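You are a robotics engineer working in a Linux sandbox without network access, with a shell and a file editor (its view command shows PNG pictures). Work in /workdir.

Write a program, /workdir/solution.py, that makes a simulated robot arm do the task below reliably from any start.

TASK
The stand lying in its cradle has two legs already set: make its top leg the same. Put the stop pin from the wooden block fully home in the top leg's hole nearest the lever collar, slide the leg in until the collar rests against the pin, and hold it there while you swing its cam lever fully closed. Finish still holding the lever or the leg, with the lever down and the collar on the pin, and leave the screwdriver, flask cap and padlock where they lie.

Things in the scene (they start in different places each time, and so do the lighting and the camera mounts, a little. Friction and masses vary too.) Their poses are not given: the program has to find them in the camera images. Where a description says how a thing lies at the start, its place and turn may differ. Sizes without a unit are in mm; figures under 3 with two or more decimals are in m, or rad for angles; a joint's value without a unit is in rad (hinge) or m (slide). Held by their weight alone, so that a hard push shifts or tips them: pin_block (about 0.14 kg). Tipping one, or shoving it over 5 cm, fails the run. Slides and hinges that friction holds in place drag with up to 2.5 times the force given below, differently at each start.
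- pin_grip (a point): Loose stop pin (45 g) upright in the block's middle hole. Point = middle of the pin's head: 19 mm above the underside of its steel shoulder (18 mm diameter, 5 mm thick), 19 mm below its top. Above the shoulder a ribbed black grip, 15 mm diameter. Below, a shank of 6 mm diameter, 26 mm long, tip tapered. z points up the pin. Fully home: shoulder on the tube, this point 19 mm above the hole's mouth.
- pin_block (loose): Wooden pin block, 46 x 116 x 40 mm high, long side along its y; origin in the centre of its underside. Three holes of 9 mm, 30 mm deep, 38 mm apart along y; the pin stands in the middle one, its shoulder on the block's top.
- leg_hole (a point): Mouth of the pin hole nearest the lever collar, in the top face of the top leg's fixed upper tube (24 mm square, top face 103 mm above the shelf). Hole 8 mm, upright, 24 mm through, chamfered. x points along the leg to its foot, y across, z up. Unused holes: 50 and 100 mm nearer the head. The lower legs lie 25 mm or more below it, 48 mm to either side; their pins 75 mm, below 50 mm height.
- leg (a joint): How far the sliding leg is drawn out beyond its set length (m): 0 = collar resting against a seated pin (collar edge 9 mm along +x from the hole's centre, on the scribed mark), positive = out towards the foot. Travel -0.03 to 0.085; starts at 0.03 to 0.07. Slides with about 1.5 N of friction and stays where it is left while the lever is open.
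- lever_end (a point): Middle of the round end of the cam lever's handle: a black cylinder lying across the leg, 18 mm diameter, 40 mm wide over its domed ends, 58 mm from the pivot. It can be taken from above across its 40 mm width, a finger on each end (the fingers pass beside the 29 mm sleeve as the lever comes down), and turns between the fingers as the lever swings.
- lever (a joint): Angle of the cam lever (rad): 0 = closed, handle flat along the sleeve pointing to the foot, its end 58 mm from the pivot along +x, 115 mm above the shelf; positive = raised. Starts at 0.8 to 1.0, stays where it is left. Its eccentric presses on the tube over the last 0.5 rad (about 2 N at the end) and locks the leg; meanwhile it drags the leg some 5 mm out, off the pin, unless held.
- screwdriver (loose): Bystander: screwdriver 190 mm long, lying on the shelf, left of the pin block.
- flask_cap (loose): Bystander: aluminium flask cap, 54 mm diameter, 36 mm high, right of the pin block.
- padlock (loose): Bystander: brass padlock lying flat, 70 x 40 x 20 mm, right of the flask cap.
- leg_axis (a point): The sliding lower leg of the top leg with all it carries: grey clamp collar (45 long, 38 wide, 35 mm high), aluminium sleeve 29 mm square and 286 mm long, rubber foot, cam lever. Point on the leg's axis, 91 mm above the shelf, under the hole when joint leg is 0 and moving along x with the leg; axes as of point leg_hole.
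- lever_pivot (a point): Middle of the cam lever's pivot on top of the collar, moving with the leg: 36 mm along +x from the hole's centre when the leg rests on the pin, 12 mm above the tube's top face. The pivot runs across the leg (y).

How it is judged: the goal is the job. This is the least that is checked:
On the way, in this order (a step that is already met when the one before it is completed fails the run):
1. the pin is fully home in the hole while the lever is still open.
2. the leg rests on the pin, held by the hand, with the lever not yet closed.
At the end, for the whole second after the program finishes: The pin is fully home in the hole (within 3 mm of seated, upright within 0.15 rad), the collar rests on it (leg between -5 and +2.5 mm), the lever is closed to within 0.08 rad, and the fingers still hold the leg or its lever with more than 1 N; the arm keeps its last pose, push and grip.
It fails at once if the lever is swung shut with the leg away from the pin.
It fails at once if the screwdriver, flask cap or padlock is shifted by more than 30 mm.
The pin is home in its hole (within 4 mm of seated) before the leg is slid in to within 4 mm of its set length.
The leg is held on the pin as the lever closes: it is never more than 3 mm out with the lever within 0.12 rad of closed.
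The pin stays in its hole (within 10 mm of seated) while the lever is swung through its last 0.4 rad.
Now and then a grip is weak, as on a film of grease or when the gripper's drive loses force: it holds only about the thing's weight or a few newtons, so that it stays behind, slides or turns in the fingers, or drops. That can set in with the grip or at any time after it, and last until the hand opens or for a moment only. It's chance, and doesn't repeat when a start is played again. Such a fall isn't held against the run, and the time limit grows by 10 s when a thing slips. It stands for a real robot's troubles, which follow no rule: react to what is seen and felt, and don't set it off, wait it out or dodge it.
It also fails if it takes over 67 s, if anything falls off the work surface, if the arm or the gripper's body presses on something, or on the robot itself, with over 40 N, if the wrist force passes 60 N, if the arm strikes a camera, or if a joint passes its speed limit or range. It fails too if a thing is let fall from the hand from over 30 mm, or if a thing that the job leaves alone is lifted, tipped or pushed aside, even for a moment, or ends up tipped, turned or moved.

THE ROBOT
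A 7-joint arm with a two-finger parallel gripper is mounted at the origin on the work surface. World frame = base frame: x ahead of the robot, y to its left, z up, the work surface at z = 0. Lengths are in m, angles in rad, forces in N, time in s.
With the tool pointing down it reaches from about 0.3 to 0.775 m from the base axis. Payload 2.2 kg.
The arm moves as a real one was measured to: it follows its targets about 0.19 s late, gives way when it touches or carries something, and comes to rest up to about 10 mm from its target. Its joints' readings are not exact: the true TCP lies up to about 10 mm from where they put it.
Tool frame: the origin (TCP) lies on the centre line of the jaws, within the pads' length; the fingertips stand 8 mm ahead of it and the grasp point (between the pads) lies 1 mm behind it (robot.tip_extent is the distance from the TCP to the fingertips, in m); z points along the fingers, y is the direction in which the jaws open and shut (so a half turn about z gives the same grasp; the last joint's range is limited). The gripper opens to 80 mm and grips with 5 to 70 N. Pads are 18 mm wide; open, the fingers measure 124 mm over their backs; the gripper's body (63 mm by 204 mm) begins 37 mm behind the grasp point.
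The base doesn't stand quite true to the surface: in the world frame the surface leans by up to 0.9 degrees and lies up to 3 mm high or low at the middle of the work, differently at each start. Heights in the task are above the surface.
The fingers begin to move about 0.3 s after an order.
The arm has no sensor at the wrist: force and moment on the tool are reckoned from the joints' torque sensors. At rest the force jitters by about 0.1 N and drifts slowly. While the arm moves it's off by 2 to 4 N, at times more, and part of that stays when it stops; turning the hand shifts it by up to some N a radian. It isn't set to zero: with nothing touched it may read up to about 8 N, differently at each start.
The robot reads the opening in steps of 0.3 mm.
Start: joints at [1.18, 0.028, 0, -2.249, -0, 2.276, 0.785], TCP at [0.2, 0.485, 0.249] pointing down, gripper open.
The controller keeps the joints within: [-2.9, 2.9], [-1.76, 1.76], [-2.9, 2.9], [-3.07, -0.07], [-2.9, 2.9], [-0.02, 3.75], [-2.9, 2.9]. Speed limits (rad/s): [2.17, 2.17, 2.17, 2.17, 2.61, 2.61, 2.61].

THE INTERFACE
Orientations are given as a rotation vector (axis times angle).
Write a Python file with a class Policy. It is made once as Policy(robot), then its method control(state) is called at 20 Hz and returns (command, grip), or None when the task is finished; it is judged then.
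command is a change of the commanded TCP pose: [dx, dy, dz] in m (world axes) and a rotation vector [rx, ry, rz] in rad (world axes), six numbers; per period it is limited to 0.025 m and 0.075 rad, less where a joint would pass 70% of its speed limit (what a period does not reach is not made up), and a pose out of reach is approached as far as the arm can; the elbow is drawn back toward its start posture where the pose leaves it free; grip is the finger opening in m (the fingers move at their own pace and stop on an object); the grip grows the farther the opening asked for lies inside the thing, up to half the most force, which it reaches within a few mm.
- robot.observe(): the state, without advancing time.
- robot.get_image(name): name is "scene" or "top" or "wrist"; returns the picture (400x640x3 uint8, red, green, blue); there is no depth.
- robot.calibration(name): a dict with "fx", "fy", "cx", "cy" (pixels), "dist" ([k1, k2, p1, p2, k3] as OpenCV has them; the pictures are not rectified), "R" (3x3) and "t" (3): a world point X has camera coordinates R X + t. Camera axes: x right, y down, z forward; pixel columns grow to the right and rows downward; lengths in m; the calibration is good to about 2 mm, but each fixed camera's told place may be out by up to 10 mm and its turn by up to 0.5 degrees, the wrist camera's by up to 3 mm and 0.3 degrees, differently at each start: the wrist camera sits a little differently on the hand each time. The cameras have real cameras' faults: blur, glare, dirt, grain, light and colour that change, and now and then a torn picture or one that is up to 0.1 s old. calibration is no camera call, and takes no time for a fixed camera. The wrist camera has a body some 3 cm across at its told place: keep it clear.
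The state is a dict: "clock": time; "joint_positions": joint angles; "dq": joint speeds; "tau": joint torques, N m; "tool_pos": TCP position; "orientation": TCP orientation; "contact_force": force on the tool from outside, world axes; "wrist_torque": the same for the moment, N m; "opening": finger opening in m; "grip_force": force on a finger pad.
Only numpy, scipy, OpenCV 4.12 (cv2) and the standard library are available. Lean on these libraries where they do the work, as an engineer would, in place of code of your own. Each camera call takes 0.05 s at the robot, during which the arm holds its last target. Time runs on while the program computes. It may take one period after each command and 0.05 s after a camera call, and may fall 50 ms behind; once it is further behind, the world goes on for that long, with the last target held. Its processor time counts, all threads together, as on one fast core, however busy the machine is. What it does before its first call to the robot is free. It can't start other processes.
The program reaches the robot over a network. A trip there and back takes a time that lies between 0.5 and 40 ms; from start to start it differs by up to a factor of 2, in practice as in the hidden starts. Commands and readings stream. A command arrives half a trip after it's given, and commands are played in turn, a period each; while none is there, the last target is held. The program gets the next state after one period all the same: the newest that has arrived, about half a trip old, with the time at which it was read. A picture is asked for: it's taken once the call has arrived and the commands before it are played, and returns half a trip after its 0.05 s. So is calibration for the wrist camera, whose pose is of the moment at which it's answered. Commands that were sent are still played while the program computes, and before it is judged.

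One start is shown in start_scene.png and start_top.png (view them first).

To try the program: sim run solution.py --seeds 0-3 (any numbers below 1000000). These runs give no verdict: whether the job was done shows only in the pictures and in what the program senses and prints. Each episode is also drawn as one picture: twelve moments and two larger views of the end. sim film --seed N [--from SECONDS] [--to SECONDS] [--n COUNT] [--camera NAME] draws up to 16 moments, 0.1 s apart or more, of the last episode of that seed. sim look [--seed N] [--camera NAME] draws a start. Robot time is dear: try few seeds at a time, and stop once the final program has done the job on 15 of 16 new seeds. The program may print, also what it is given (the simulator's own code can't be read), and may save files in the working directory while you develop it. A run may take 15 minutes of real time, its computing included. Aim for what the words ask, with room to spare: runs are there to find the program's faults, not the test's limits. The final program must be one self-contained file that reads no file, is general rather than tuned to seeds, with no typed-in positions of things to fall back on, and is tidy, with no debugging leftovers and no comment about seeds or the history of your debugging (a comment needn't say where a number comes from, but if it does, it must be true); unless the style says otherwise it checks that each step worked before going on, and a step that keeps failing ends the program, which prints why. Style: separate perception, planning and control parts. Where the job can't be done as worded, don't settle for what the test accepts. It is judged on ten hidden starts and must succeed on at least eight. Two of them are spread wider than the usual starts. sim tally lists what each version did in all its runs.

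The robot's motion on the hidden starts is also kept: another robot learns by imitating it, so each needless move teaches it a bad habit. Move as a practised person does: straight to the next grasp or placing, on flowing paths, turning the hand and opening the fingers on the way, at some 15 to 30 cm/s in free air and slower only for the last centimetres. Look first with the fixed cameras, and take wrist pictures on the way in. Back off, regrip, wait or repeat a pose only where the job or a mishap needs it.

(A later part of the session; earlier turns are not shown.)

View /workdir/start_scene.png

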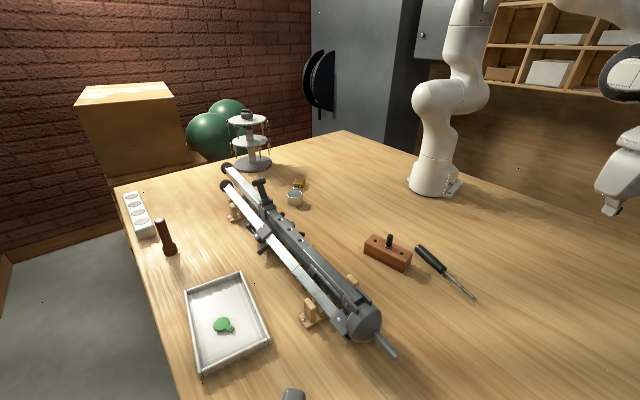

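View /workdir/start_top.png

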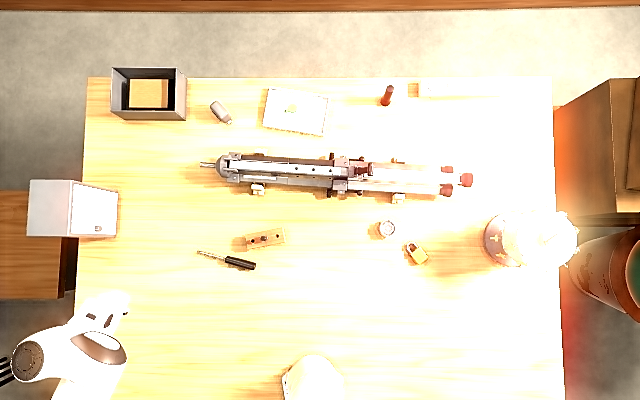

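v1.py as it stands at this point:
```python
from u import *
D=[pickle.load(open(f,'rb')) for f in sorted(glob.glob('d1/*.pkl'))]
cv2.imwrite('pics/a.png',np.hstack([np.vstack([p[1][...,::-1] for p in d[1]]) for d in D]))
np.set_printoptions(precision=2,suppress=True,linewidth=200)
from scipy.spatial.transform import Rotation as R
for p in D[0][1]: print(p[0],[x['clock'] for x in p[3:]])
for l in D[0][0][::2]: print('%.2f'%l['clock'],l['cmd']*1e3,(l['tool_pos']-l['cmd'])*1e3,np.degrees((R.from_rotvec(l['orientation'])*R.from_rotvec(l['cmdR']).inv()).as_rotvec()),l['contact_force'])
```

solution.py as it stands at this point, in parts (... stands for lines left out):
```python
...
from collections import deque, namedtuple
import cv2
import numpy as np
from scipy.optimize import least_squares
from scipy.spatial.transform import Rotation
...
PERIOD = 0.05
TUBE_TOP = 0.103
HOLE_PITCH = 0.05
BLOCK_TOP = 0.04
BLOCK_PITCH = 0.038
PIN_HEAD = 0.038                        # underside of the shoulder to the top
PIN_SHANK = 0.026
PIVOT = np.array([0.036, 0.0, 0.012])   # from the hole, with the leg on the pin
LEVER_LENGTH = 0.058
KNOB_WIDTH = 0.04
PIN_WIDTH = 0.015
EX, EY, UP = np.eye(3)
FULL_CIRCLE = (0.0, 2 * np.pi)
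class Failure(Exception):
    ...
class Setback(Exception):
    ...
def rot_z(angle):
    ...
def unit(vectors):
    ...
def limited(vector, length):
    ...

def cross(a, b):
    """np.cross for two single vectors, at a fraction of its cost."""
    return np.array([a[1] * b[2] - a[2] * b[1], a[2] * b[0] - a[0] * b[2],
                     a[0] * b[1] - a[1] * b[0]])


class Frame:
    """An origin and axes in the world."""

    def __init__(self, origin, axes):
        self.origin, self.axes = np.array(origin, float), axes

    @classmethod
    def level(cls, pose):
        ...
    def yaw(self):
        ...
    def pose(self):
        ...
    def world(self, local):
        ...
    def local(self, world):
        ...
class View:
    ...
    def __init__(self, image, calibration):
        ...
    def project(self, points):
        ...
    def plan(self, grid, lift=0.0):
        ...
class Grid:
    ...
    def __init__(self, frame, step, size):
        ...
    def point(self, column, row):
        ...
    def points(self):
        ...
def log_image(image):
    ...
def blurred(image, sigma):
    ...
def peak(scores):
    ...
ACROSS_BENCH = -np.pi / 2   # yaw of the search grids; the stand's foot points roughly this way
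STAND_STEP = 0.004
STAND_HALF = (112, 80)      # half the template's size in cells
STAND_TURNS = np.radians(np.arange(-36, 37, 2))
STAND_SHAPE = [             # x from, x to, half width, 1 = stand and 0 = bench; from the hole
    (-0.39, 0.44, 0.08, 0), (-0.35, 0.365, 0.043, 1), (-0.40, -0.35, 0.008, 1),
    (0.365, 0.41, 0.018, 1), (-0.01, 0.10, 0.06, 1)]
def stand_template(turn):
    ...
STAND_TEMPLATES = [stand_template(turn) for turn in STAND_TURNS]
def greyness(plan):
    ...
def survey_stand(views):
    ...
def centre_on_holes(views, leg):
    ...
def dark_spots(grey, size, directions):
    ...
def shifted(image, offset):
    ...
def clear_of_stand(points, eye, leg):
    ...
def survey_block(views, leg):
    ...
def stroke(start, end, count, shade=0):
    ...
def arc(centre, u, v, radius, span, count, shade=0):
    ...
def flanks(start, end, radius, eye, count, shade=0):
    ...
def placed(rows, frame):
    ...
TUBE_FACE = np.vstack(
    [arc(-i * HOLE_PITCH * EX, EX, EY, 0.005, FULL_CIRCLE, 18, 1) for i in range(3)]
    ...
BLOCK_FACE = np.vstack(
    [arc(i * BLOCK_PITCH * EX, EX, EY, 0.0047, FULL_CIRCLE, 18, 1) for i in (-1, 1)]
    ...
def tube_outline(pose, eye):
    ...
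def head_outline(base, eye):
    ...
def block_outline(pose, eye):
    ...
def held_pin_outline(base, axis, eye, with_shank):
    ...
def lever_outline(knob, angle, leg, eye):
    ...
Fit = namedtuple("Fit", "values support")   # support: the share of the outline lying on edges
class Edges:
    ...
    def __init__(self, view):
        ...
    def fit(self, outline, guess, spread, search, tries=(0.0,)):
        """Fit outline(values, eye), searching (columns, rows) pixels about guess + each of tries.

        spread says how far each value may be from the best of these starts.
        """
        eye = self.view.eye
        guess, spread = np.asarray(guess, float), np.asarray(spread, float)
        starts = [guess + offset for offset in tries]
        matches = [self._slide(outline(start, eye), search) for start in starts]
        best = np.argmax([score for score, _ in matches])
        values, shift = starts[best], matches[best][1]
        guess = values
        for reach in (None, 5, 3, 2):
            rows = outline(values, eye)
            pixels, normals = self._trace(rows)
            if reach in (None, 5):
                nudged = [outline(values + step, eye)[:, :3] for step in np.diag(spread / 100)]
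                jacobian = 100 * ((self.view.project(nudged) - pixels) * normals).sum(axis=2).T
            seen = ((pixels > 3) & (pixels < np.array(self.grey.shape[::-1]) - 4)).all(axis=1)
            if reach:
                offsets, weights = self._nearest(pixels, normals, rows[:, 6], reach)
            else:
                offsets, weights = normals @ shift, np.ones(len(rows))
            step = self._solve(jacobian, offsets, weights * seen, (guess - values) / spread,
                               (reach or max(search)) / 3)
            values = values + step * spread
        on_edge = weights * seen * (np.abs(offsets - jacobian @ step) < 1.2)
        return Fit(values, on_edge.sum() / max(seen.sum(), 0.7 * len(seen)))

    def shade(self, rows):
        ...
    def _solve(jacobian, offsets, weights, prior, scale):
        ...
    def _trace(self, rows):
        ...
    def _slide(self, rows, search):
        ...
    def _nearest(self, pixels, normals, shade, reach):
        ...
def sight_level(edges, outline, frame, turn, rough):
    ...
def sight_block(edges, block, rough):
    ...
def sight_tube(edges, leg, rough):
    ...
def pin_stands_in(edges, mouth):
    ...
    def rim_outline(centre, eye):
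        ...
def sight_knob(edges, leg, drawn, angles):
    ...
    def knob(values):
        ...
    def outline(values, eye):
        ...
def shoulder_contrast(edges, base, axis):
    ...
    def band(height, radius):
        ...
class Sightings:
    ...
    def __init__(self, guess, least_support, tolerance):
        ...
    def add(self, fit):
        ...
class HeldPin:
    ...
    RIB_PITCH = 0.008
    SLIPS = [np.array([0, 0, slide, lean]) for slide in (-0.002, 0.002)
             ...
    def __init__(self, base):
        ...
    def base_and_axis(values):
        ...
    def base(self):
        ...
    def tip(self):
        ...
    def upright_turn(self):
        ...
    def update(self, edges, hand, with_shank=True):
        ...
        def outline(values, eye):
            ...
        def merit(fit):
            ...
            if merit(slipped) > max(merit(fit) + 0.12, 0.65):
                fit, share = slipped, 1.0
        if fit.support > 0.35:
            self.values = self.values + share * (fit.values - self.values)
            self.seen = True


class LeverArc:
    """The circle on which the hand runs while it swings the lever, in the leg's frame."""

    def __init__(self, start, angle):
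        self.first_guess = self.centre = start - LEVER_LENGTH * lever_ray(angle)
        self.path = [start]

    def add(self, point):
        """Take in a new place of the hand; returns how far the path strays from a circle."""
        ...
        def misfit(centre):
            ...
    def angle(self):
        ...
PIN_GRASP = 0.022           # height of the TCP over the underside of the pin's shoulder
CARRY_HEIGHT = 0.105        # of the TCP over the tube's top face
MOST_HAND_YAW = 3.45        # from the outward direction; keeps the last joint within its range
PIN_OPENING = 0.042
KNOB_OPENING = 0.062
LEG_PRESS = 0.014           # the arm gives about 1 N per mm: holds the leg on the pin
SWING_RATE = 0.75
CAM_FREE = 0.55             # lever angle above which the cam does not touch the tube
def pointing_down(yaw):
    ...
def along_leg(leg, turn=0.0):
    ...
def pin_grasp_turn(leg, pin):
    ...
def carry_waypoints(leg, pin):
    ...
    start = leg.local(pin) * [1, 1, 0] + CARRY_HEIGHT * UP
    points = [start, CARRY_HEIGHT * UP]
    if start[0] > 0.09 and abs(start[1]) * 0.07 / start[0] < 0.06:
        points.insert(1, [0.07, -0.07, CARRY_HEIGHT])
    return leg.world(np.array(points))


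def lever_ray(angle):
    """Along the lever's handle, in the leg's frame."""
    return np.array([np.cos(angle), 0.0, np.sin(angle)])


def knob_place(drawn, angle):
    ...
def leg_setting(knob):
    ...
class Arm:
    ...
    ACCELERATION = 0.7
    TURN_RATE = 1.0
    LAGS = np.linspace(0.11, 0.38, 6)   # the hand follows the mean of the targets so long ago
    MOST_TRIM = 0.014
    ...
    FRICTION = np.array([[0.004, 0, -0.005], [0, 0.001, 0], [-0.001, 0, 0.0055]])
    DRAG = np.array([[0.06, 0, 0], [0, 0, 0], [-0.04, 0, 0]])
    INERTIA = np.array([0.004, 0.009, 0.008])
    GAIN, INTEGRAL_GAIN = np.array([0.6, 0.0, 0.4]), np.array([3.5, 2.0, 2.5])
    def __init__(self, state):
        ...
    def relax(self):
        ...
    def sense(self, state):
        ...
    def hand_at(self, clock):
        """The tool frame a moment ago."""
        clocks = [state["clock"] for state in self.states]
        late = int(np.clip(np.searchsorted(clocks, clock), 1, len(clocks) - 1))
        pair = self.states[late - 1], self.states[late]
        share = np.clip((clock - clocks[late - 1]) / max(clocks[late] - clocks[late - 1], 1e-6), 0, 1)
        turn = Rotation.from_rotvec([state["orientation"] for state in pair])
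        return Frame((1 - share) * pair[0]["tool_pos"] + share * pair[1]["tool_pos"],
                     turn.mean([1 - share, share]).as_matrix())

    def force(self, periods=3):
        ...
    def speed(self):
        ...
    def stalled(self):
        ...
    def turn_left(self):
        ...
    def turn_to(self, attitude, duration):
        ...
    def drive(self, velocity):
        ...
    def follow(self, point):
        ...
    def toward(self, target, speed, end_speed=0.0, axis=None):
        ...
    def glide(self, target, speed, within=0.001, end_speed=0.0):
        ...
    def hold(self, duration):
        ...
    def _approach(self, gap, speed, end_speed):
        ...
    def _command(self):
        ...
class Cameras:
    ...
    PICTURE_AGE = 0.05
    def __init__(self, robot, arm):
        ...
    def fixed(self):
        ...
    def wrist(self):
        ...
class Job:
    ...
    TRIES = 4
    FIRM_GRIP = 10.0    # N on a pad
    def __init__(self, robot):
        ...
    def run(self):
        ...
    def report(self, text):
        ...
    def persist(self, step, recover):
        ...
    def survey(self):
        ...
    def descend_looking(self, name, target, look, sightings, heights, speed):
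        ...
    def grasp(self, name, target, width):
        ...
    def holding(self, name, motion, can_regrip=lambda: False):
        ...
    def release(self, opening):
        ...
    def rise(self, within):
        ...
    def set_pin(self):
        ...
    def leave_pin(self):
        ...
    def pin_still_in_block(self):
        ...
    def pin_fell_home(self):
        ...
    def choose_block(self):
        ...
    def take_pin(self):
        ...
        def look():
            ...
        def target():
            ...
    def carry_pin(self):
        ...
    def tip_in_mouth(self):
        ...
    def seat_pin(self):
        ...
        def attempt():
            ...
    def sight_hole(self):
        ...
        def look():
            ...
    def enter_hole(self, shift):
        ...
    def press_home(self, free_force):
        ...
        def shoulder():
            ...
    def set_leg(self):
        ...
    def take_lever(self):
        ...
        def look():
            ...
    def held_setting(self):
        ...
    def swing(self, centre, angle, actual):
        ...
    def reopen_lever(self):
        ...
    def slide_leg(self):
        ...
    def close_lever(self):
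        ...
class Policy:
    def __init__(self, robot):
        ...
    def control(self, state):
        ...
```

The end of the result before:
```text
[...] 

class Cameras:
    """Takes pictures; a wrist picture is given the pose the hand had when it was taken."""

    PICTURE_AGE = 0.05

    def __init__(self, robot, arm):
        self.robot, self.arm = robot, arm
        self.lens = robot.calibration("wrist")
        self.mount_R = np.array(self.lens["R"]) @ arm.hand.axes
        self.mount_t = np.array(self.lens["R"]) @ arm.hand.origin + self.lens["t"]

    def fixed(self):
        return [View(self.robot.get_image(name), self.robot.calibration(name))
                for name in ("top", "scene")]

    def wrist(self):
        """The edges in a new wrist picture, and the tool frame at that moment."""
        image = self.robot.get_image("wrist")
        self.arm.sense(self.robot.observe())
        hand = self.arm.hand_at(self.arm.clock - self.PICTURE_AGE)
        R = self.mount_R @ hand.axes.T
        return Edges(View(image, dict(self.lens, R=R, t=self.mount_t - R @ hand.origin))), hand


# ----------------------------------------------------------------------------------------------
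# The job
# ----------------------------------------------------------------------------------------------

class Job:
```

```bash
cd /workdir; python3 - <<'E'
s=open('head.py').read()
def sub(a,b):
    global s
    assert a in s,a
    s=s.replace(a,b)
sub("        share = np.clip((clock - clocks[late - 1]) / max(clocks[late] - clocks[late - 1], 1e-6), 0, 1)\n","        share = np.interp(clock, clocks[late - 1:late + 1], [0.0, 1.0])\n")
sub("(20, 80))","(20, 100))")
i=s.index("def lever_ray"); j=s.index("# -----",i); blk=s[i:j]; s=s[:i]+s[j:]
sub("class Frame:",blk+"class Frame:")
sub("        values, shift = starts[best], matches[best][1]\n        guess = values\n        for reach","        values = guess = starts[best]\n        shift = matches[best][1]\n        # First carry out the shift, then pull the outline onto edges ever nearer to it.\n        for reach")
sub("class LeverArc:","# "+"-"*94+"\n# Perception: the lever's pivot and angle from the path of the hand\n# "+"-"*94+"\n\nclass LeverArc:")
open('head.py','w').write(s)
E
cat head.py job3.py | grep -v '^ *note(' > solution.py; awk 'length>100{print FILENAME": "FNR}' solution.py; grep -n 'note\|pickle\|open(\|seed' solution.py; sim run solution.py --seeds 1000-1007 | sed 's/(forces smoothed.*limit)//'
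```

```text
seed 1000: ran (16.49 s, 0.26 s of it while the program computed)
  peaks : {'wrist_N': 16.98, 'joint_speed': 0.43}
  printed:
      8.6 s: the pin is home
     13.4 s: the leg rests on the pin
     15.2 s: the lever is closed, at -0.02 rad; the hand kept to its arc within 0.1 mm and grips with 35 N
seed 1001: ran (16.68 s, 0.29 s of it while the program computed)
  peaks : {'wrist_N': 15.11, 'joint_speed': 0.38}
  printed:
      9.1 s: the pin is home
     13.5 s: the leg rests on the pin
     15.4 s: the lever is closed, at -0.04 rad; the hand kept to its arc within 0.1 mm and grips with 35 N
seed 1002: ran (17.29 s, 0.16 s of it while the program computed)
  peaks : {'wrist_N': 17.35, 'joint_speed': 0.4}
  printed:
      9.6 s: the pin is home
     14.2 s: the leg rests on the pin
     15.9 s: the lever is closed, at -0.03 rad; the hand kept to its arc within 0.1 mm and grips with 35 N
seed 1003: ran (20.67 s, 0.23 s of it while the program computed)
  peaks : {'wrist_N': 15.81, 'joint_speed': 0.36}
  printed:
      5.0 s: the grip on the pin gave way; trying again
     12.7 s: the pin is home
     17.4 s: the leg rests on the pin
     19.4 s: the lever is closed, at -0.04 rad; the hand kept to its arc within 0.1 mm and grips with 35 N
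seed 1004: ran (16.45 s, 0.15 s of it while the program computed)
  peaks : {'wrist_N': 17.48, 'joint_speed': 0.41}
  printed:
      8.6 s: the pin is home
     13.3 s: the leg rests on the pin
     15.1 s: the lever is closed, at -0.05 rad; the hand kept to its arc within 0.1 mm and grips with 35 N
seed 1005: ran (17.11 s, 0.35 s of it while the program computed)
  peaks : {'wrist_N': 17.53, 'joint_speed': 0.35}
  printed:
      9.1 s: the pin is home
     13.8 s: the leg rests on the pin
     15.8 s: the lever is closed, at -0.05 rad; the hand kept to its arc within 0.1 mm and grips with 35 N
seed 1006: ran (16.79 s, 0.4 s of it while the program computed)
  peaks : {'wrist_N': 16.71, 'joint_speed': 0.4}
  printed:
      9.0 s: the pin is home
     13.5 s: the leg rests on the pin
     15.5 s: the lever is closed, at -0.05 rad; the hand kept to its arc within 0.1 mm and grips with 35 N
seed 1007: ran (17.82 s, 0.29 s of it while the program computed)
  peaks : {'wrist_N': 17.36, 'joint_speed': 0.4}
  printed:
      9.9 s: the pin is home
     14.5 s: the leg rests on the pin
     16.5 s: the lever is closed, at -0.03 rad; the hand kept to its arc within 0.1 mm and grips with 35 N
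seed 1000 drawn, picture: /workdir/pics/film_139_1000.png
seed 1001 drawn, picture: /workdir/pics/film_139_1001.png
seed 1002 drawn, picture: /workdir/pics/film_139_1002.png
seed 1003 drawn, picture: /workdir/pics/film_139_1003.png
seed 1004 drawn, picture: /workdir/pics/film_139_1004.png
seed 1005 drawn, picture: /workdir/pics/film_139_1005.png
seed 1006 drawn, picture: /workdir/pics/film_139_1006.png
seed 1007 drawn, picture: /workdir/pics/film_139_1007.png
8 run
```

```bash
cd /workdir; sim run solution.py --seeds 1008-1015 | sed 's/(forces smoothed.*limit)//' | grep -v printed; python3 - <<'E'
import cv2,glob,numpy as np
ims=[]
for s in range(1000,1016):
    im=cv2.imread(sorted(glob.glob(f'pics/film_*_{s}.png'))[-1]); w=cv2.resize(im[675:,100:420],(220,310)); t=cv2.resize(im[760:1070,660:1100],(260,183)); 
    c=np.zeros((310,480,3),np.uint8); c[:,:220]=w; c[:183,220:]=t; c[183:,220:]=cv2.resize(im[500:650,950:1200],(260,127)); cv2.putText(c,str(s),(3,300),0,.7,(0,0,255),2); ims.append(c)
cv2.imwrite('pics/a.png',np.vstack([np.hstack(ims[i:i+4]) for i in range(0,16,4)]))
E
```

View /workdir/pics/a.png

```text
seed 1008: ran (17.12 s, 0.26 s of it while the program computed)
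  peaks : {'wrist_N': 16.19, 'joint_speed': 0.67}
      8.9 s: the pin is home
     13.8 s: the leg rests on the pin
     15.8 s: the lever is closed, at -0.04 rad; the hand kept to its arc within 0.1 mm and grips with 35 N
seed 1009: ran (16.07 s, 0.16 s of it while the program computed)
  peaks : {'wrist_N': 16.73, 'joint_speed': 0.31}
      8.2 s: the pin is home
     12.8 s: the leg rests on the pin
     14.7 s: the lever is closed, at -0.05 rad; the hand kept to its arc within 0.1 mm and grips with 35 N
seed 1010: ran (16.34 s, 0.16 s of it while the program computed)
  peaks : {'wrist_N': 15.82, 'joint_speed': 0.42}
      8.4 s: the pin is home
     13.1 s: the leg rests on the pin
     15.0 s: the lever is closed, at -0.04 rad; the hand kept to its arc within 0.1 mm and grips with 35 N
seed 1011: ran (15.62 s, 0.16 s of it while the program computed)
  peaks : {'wrist_N': 18.76, 'joint_speed': 0.36}
      8.0 s: the pin is home
     12.3 s: the leg rests on the pin
     14.3 s: the lever is closed, at -0.05 rad; the hand kept to its arc within 0.1 mm and grips with 35 N
seed 1012: ran (17.09 s, 0.16 s of it while the program computed)
  peaks : {'wrist_N': 15.15, 'joint_speed': 0.36}
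      9.3 s: the pin is home
     13.8 s: the leg rests on the pin
     15.8 s: the lever is closed, at -0.02 rad; the hand kept to its arc within 0.1 mm and grips with 35 N
seed 1013: ran (16.09 s, 0.34 s of it while the program computed)
  peaks : {'wrist_N': 14.67, 'joint_speed': 0.38}
      8.4 s: the pin is home
     12.9 s: the leg rests on the pin
     14.8 s: the lever is closed, at -0.04 rad; the hand kept to its arc within 0.1 mm and grips with 35 N
seed 1014: ran (16.59 s, 0.15 s of it while the program computed)
  peaks : {'wrist_N': 14.93, 'joint_speed': 0.4}
      9.0 s: the pin is home
     13.5 s: the leg rests on the pin
     15.3 s: the lever is closed, at -0.02 rad; the hand kept to its arc within 0.1 mm and grips with 35 N
seed 1015: ran (20.11 s, 0.15 s of it while the program computed)
  peaks : {'wrist_N': 16.33, 'joint_speed': 0.38}
      4.6 s: the grip on the pin gave way; trying again
     12.5 s: the pin is home
     16.9 s: the leg rests on the pin
     18.8 s: the lever is closed, at -0.04 rad; the hand kept to its arc within 0.1 mm and grips with 35 N
seed 1008 drawn, picture: /workdir/pics/film_147_1008.png
seed 1009 drawn, picture: /workdir/pics/film_147_1009.png
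seed 1010 drawn, picture: /workdir/pics/film_147_1010.png
seed 1011 drawn, picture: /workdir/pics/film_147_1011.png
seed 1012 drawn, picture: /workdir/pics/film_147_1012.png
seed 1013 drawn, picture: /workdir/pics/film_147_1013.png
seed 1014 drawn, picture: /workdir/pics/film_147_1014.png
seed 1015 drawn, picture: /workdir/pics/film_147_1015.png
8 run
```

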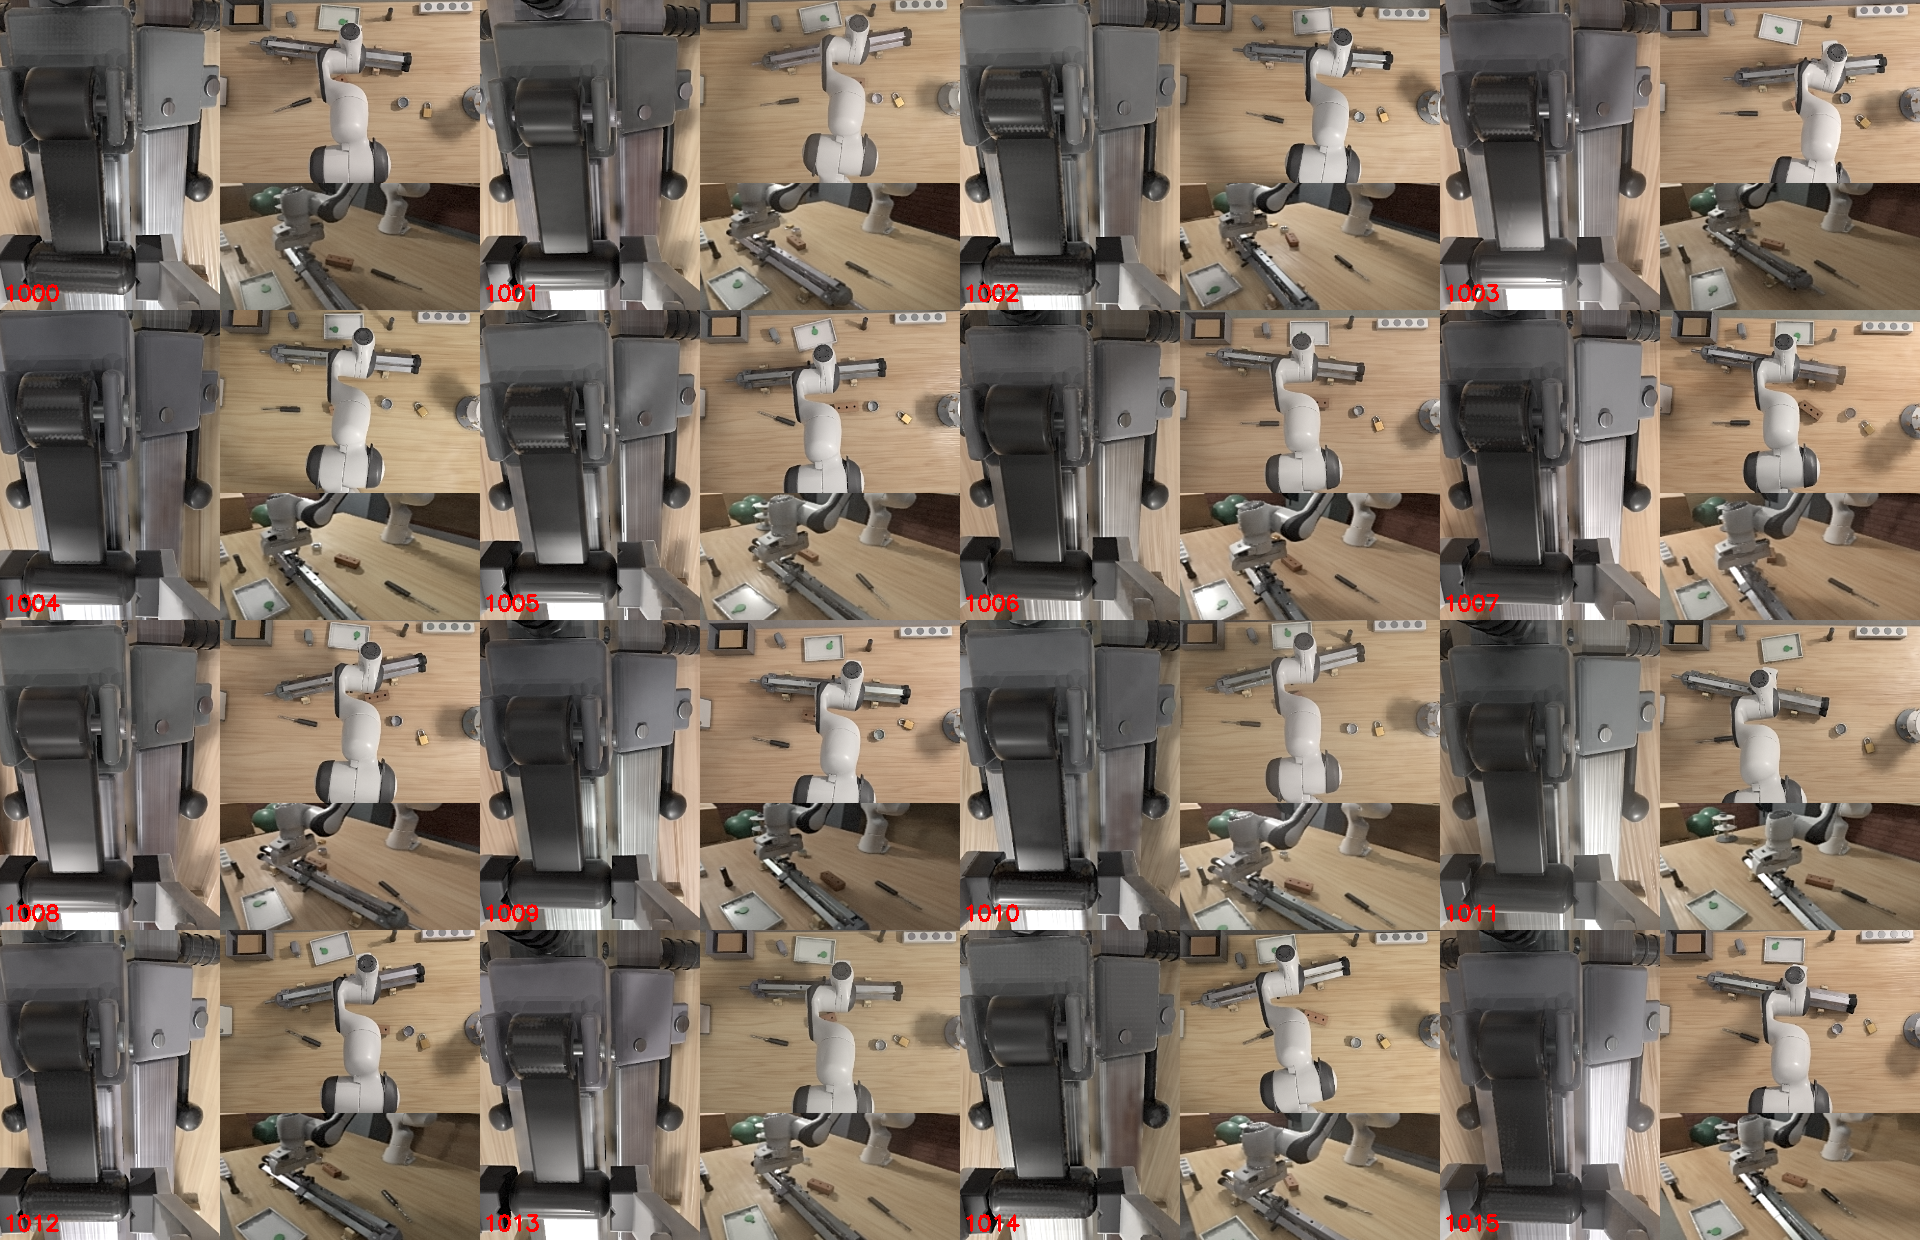

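```bash
cd /workdir; sim film --seed 1003 --from 4.2 --to 9.8 --n 12 --camera wrist; sim film --seed 1008 --from 2.5 --to 8.5 --n 12 --camera scene; sim tally solution.py; a=$(ls -t pics/*.png | head -2); python3 -c "
import cv2,sys,numpy as np
I=[cv2.imread(f) for f in sys.argv[1:]]; cv2.imwrite('pics/a.png',np.vstack(I))" $a
```

View /workdir/pics/a.png

```text
picture: /workdir/pics/part_0_1003.png
picture: /workdir/pics/part_1_1008.png
versions 1-4: 101 runs
version 5, dev.py: 4 runs, on seeds 2-5; peak wrist force 19 N, highest fall 0 mm, largest shift of a thing to be left alone 5 mm
version 6, dev.py: 12 runs, on seeds 3,6-16; peak wrist force 20 N, highest fall 0 mm, largest shift of a thing to be left alone 5 mm
version 7, dev.py: 6 runs, on seeds 17-22; peak wrist force 18 N, highest fall 0 mm, largest shift of a thing to be left alone 5 mm
version 8, dev.py: 1 runs, on seeds 23; peak wrist force 18 N, highest fall 0 mm, largest shift of a thing to be left alone 4 mm
version 9, dev.py: 1 runs, on seeds 24; peak wrist force 16 N, highest fall 1 mm, largest shift of a thing to be left alone 2 mm
version 10, dev.py: 1 runs, on seeds 25; peak wrist force 19 N, highest fall 0 mm, largest shift of a thing to be left alone 2 mm
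version 11, dev.py: 1 runs, on seeds 26; peak wrist force 16 N, highest fall 0 mm, largest shift of a thing to be left alone 5 mm
version 12, dev.py: 1 runs, on seeds 27; peak wrist force 17 N, highest fall 0 mm, largest shift of a thing to be left alone 4 mm
version 13, dev.py: 1 runs, on seeds 28; peak wrist force 3 N, highest fall 70 mm, largest shift of a thing to be left alone 3 mm
version 14, dev.py: 1 runs, on seeds 29; peak wrist force 17 N, highest fall 0 mm, largest shift of a thing to be left alone 4 mm
version 15, dev.py: 1 runs, on seeds 30; peak wrist force 20 N, highest fall 20 mm, largest shift of a thing to be left alone 4 mm
version 16, solution.py as it stands: 16 runs, on seeds 1000-1015; peak wrist force 19 N, highest fall 0 mm, largest shift of a thing to be left alone 9 mm
```

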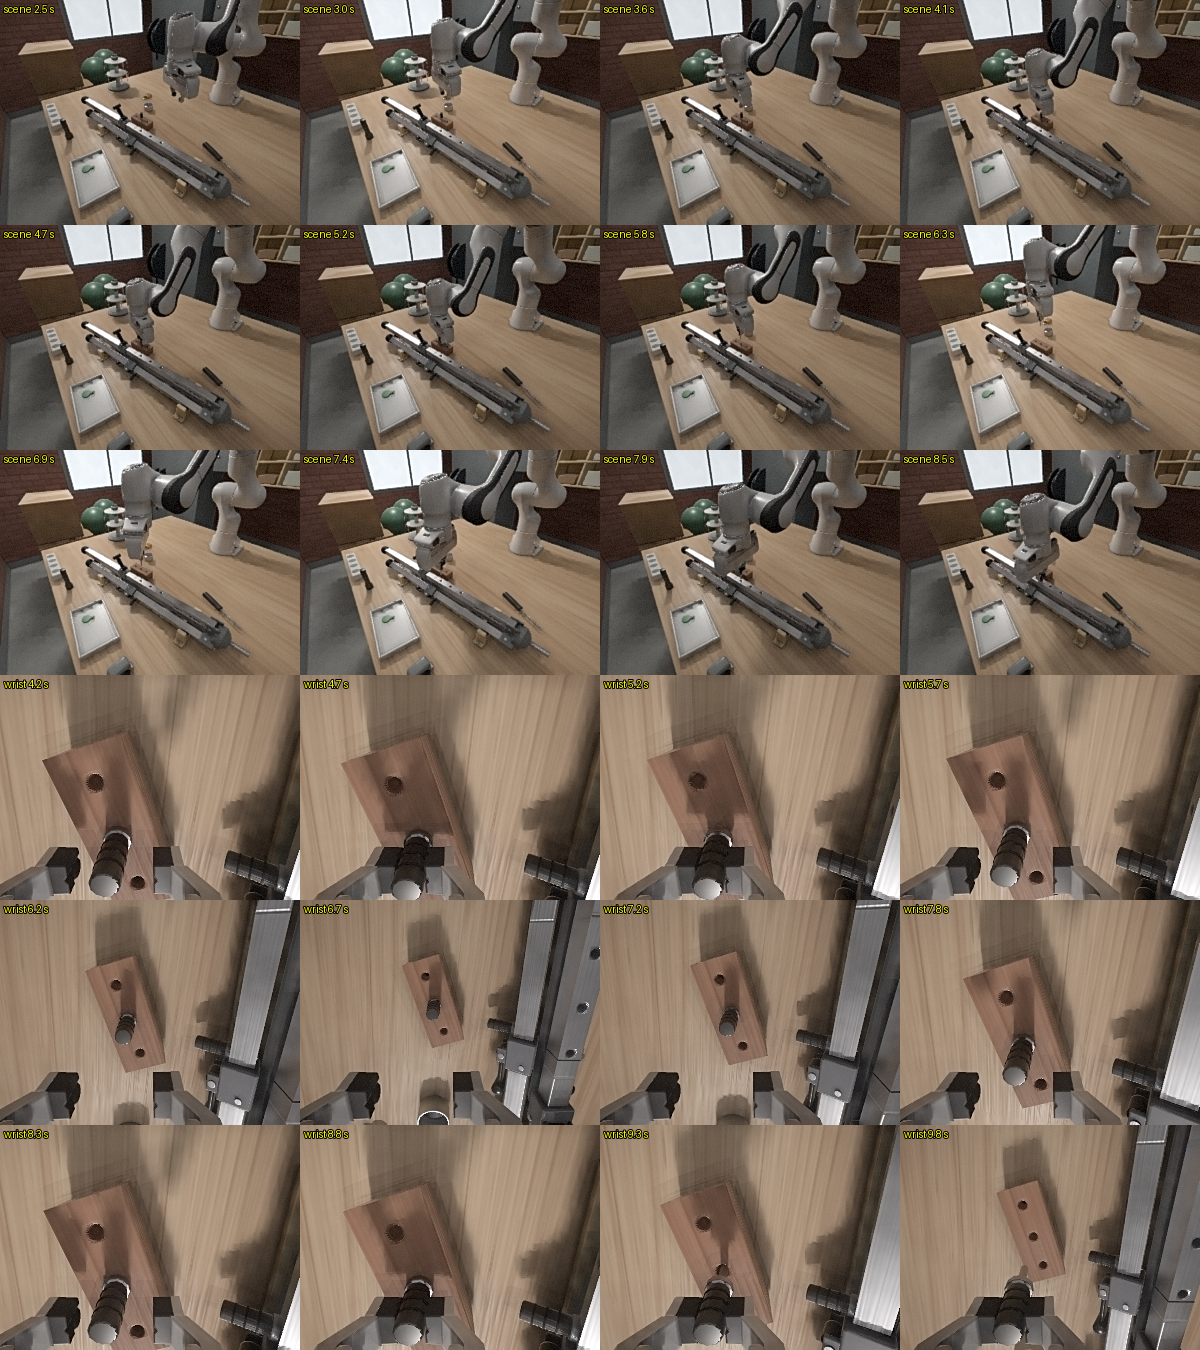

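```bash
cd /workdir && cat head.py job3.py | grep -v '^ *note(' | diff - solution.py && echo same; python3 -m py_compile solution.py && echo compiles; grep -n -i -E 'seed|open\(|pickle|imwrite|debug|note\(' solution.py; sim tally | tail -30; ls -t | head -30
```

```text
same
compiles
versions 1-4: 101 runs
version 5, dev.py: 4 runs, on seeds 2-5; peak wrist force 19 N, highest fall 0 mm, largest shift of a thing to be left alone 5 mm
version 6, dev.py: 12 runs, on seeds 3,6-16; peak wrist force 20 N, highest fall 0 mm, largest shift of a thing to be left alone 5 mm
version 7, dev.py: 6 runs, on seeds 17-22; peak wrist force 18 N, highest fall 0 mm, largest shift of a thing to be left alone 5 mm
version 8, dev.py: 1 runs, on seeds 23; peak wrist force 18 N, highest fall 0 mm, largest shift of a thing to be left alone 4 mm
version 9, dev.py: 1 runs, on seeds 24; peak wrist force 16 N, highest fall 1 mm, largest shift of a thing to be left alone 2 mm
version 10, dev.py: 1 runs, on seeds 25; peak wrist force 19 N, highest fall 0 mm, largest shift of a thing to be left alone 2 mm
version 11, dev.py: 1 runs, on seeds 26; peak wrist force 16 N, highest fall 0 mm, largest shift of a thing to be left alone 5 mm
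version 12, dev.py: 1 runs, on seeds 27; peak wrist force 17 N, highest fall 0 mm, largest shift of a thing to be left alone 4 mm
version 13, dev.py: 1 runs, on seeds 28; peak wrist force 3 N, highest fall 70 mm, largest shift of a thing to be left alone 3 mm
version 14, dev.py: 1 runs, on seeds 29; peak wrist force 17 N, highest fall 0 mm, largest shift of a thing to be left alone 4 mm
version 15, dev.py: 1 runs, on seeds 30; peak wrist force 20 N, highest fall 20 mm, largest shift of a thing to be left alone 4 mm
version 16, solution.py as it stands: 16 runs, on seeds 1000-1015; peak wrist force 19 N, highest fall 0 mm, largest shift of a thing to be left alone 9 mm
__pycache__
pics
solution.py
head.py
job3.py
th3.py
tc3.py
th2.py
tc2.py
d0
runs
last.txt
dev.py
ft.py
fault_tail.py
v3s.py
plot.py
th.py
v2s.py
inspect_tail.py
job2.py
sm.py
tk.py
an.py
v1s.py
show.py
go.sh
devtail.py
job1.py
coarse.py
```

```bash
cd /workdir && for s in 1003 1015; do sim film --seed $s --n 2 --camera top; done
```

```text
picture: /workdir/pics/part_2_1003.png
picture: /workdir/pics/part_3_1015.png
```

View /workdir/pics/part_2_1003.png

View /workdir/pics/part_3_1015.png

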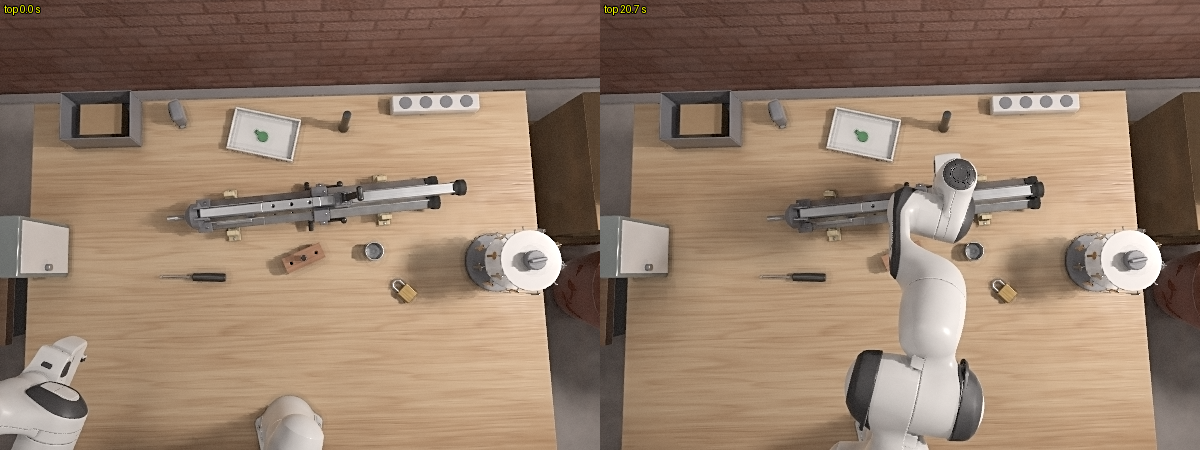

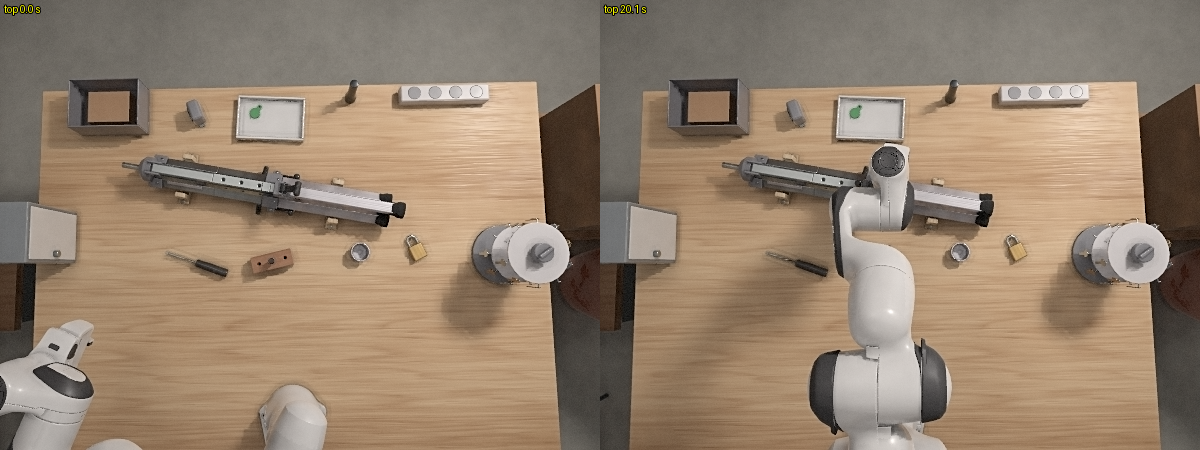

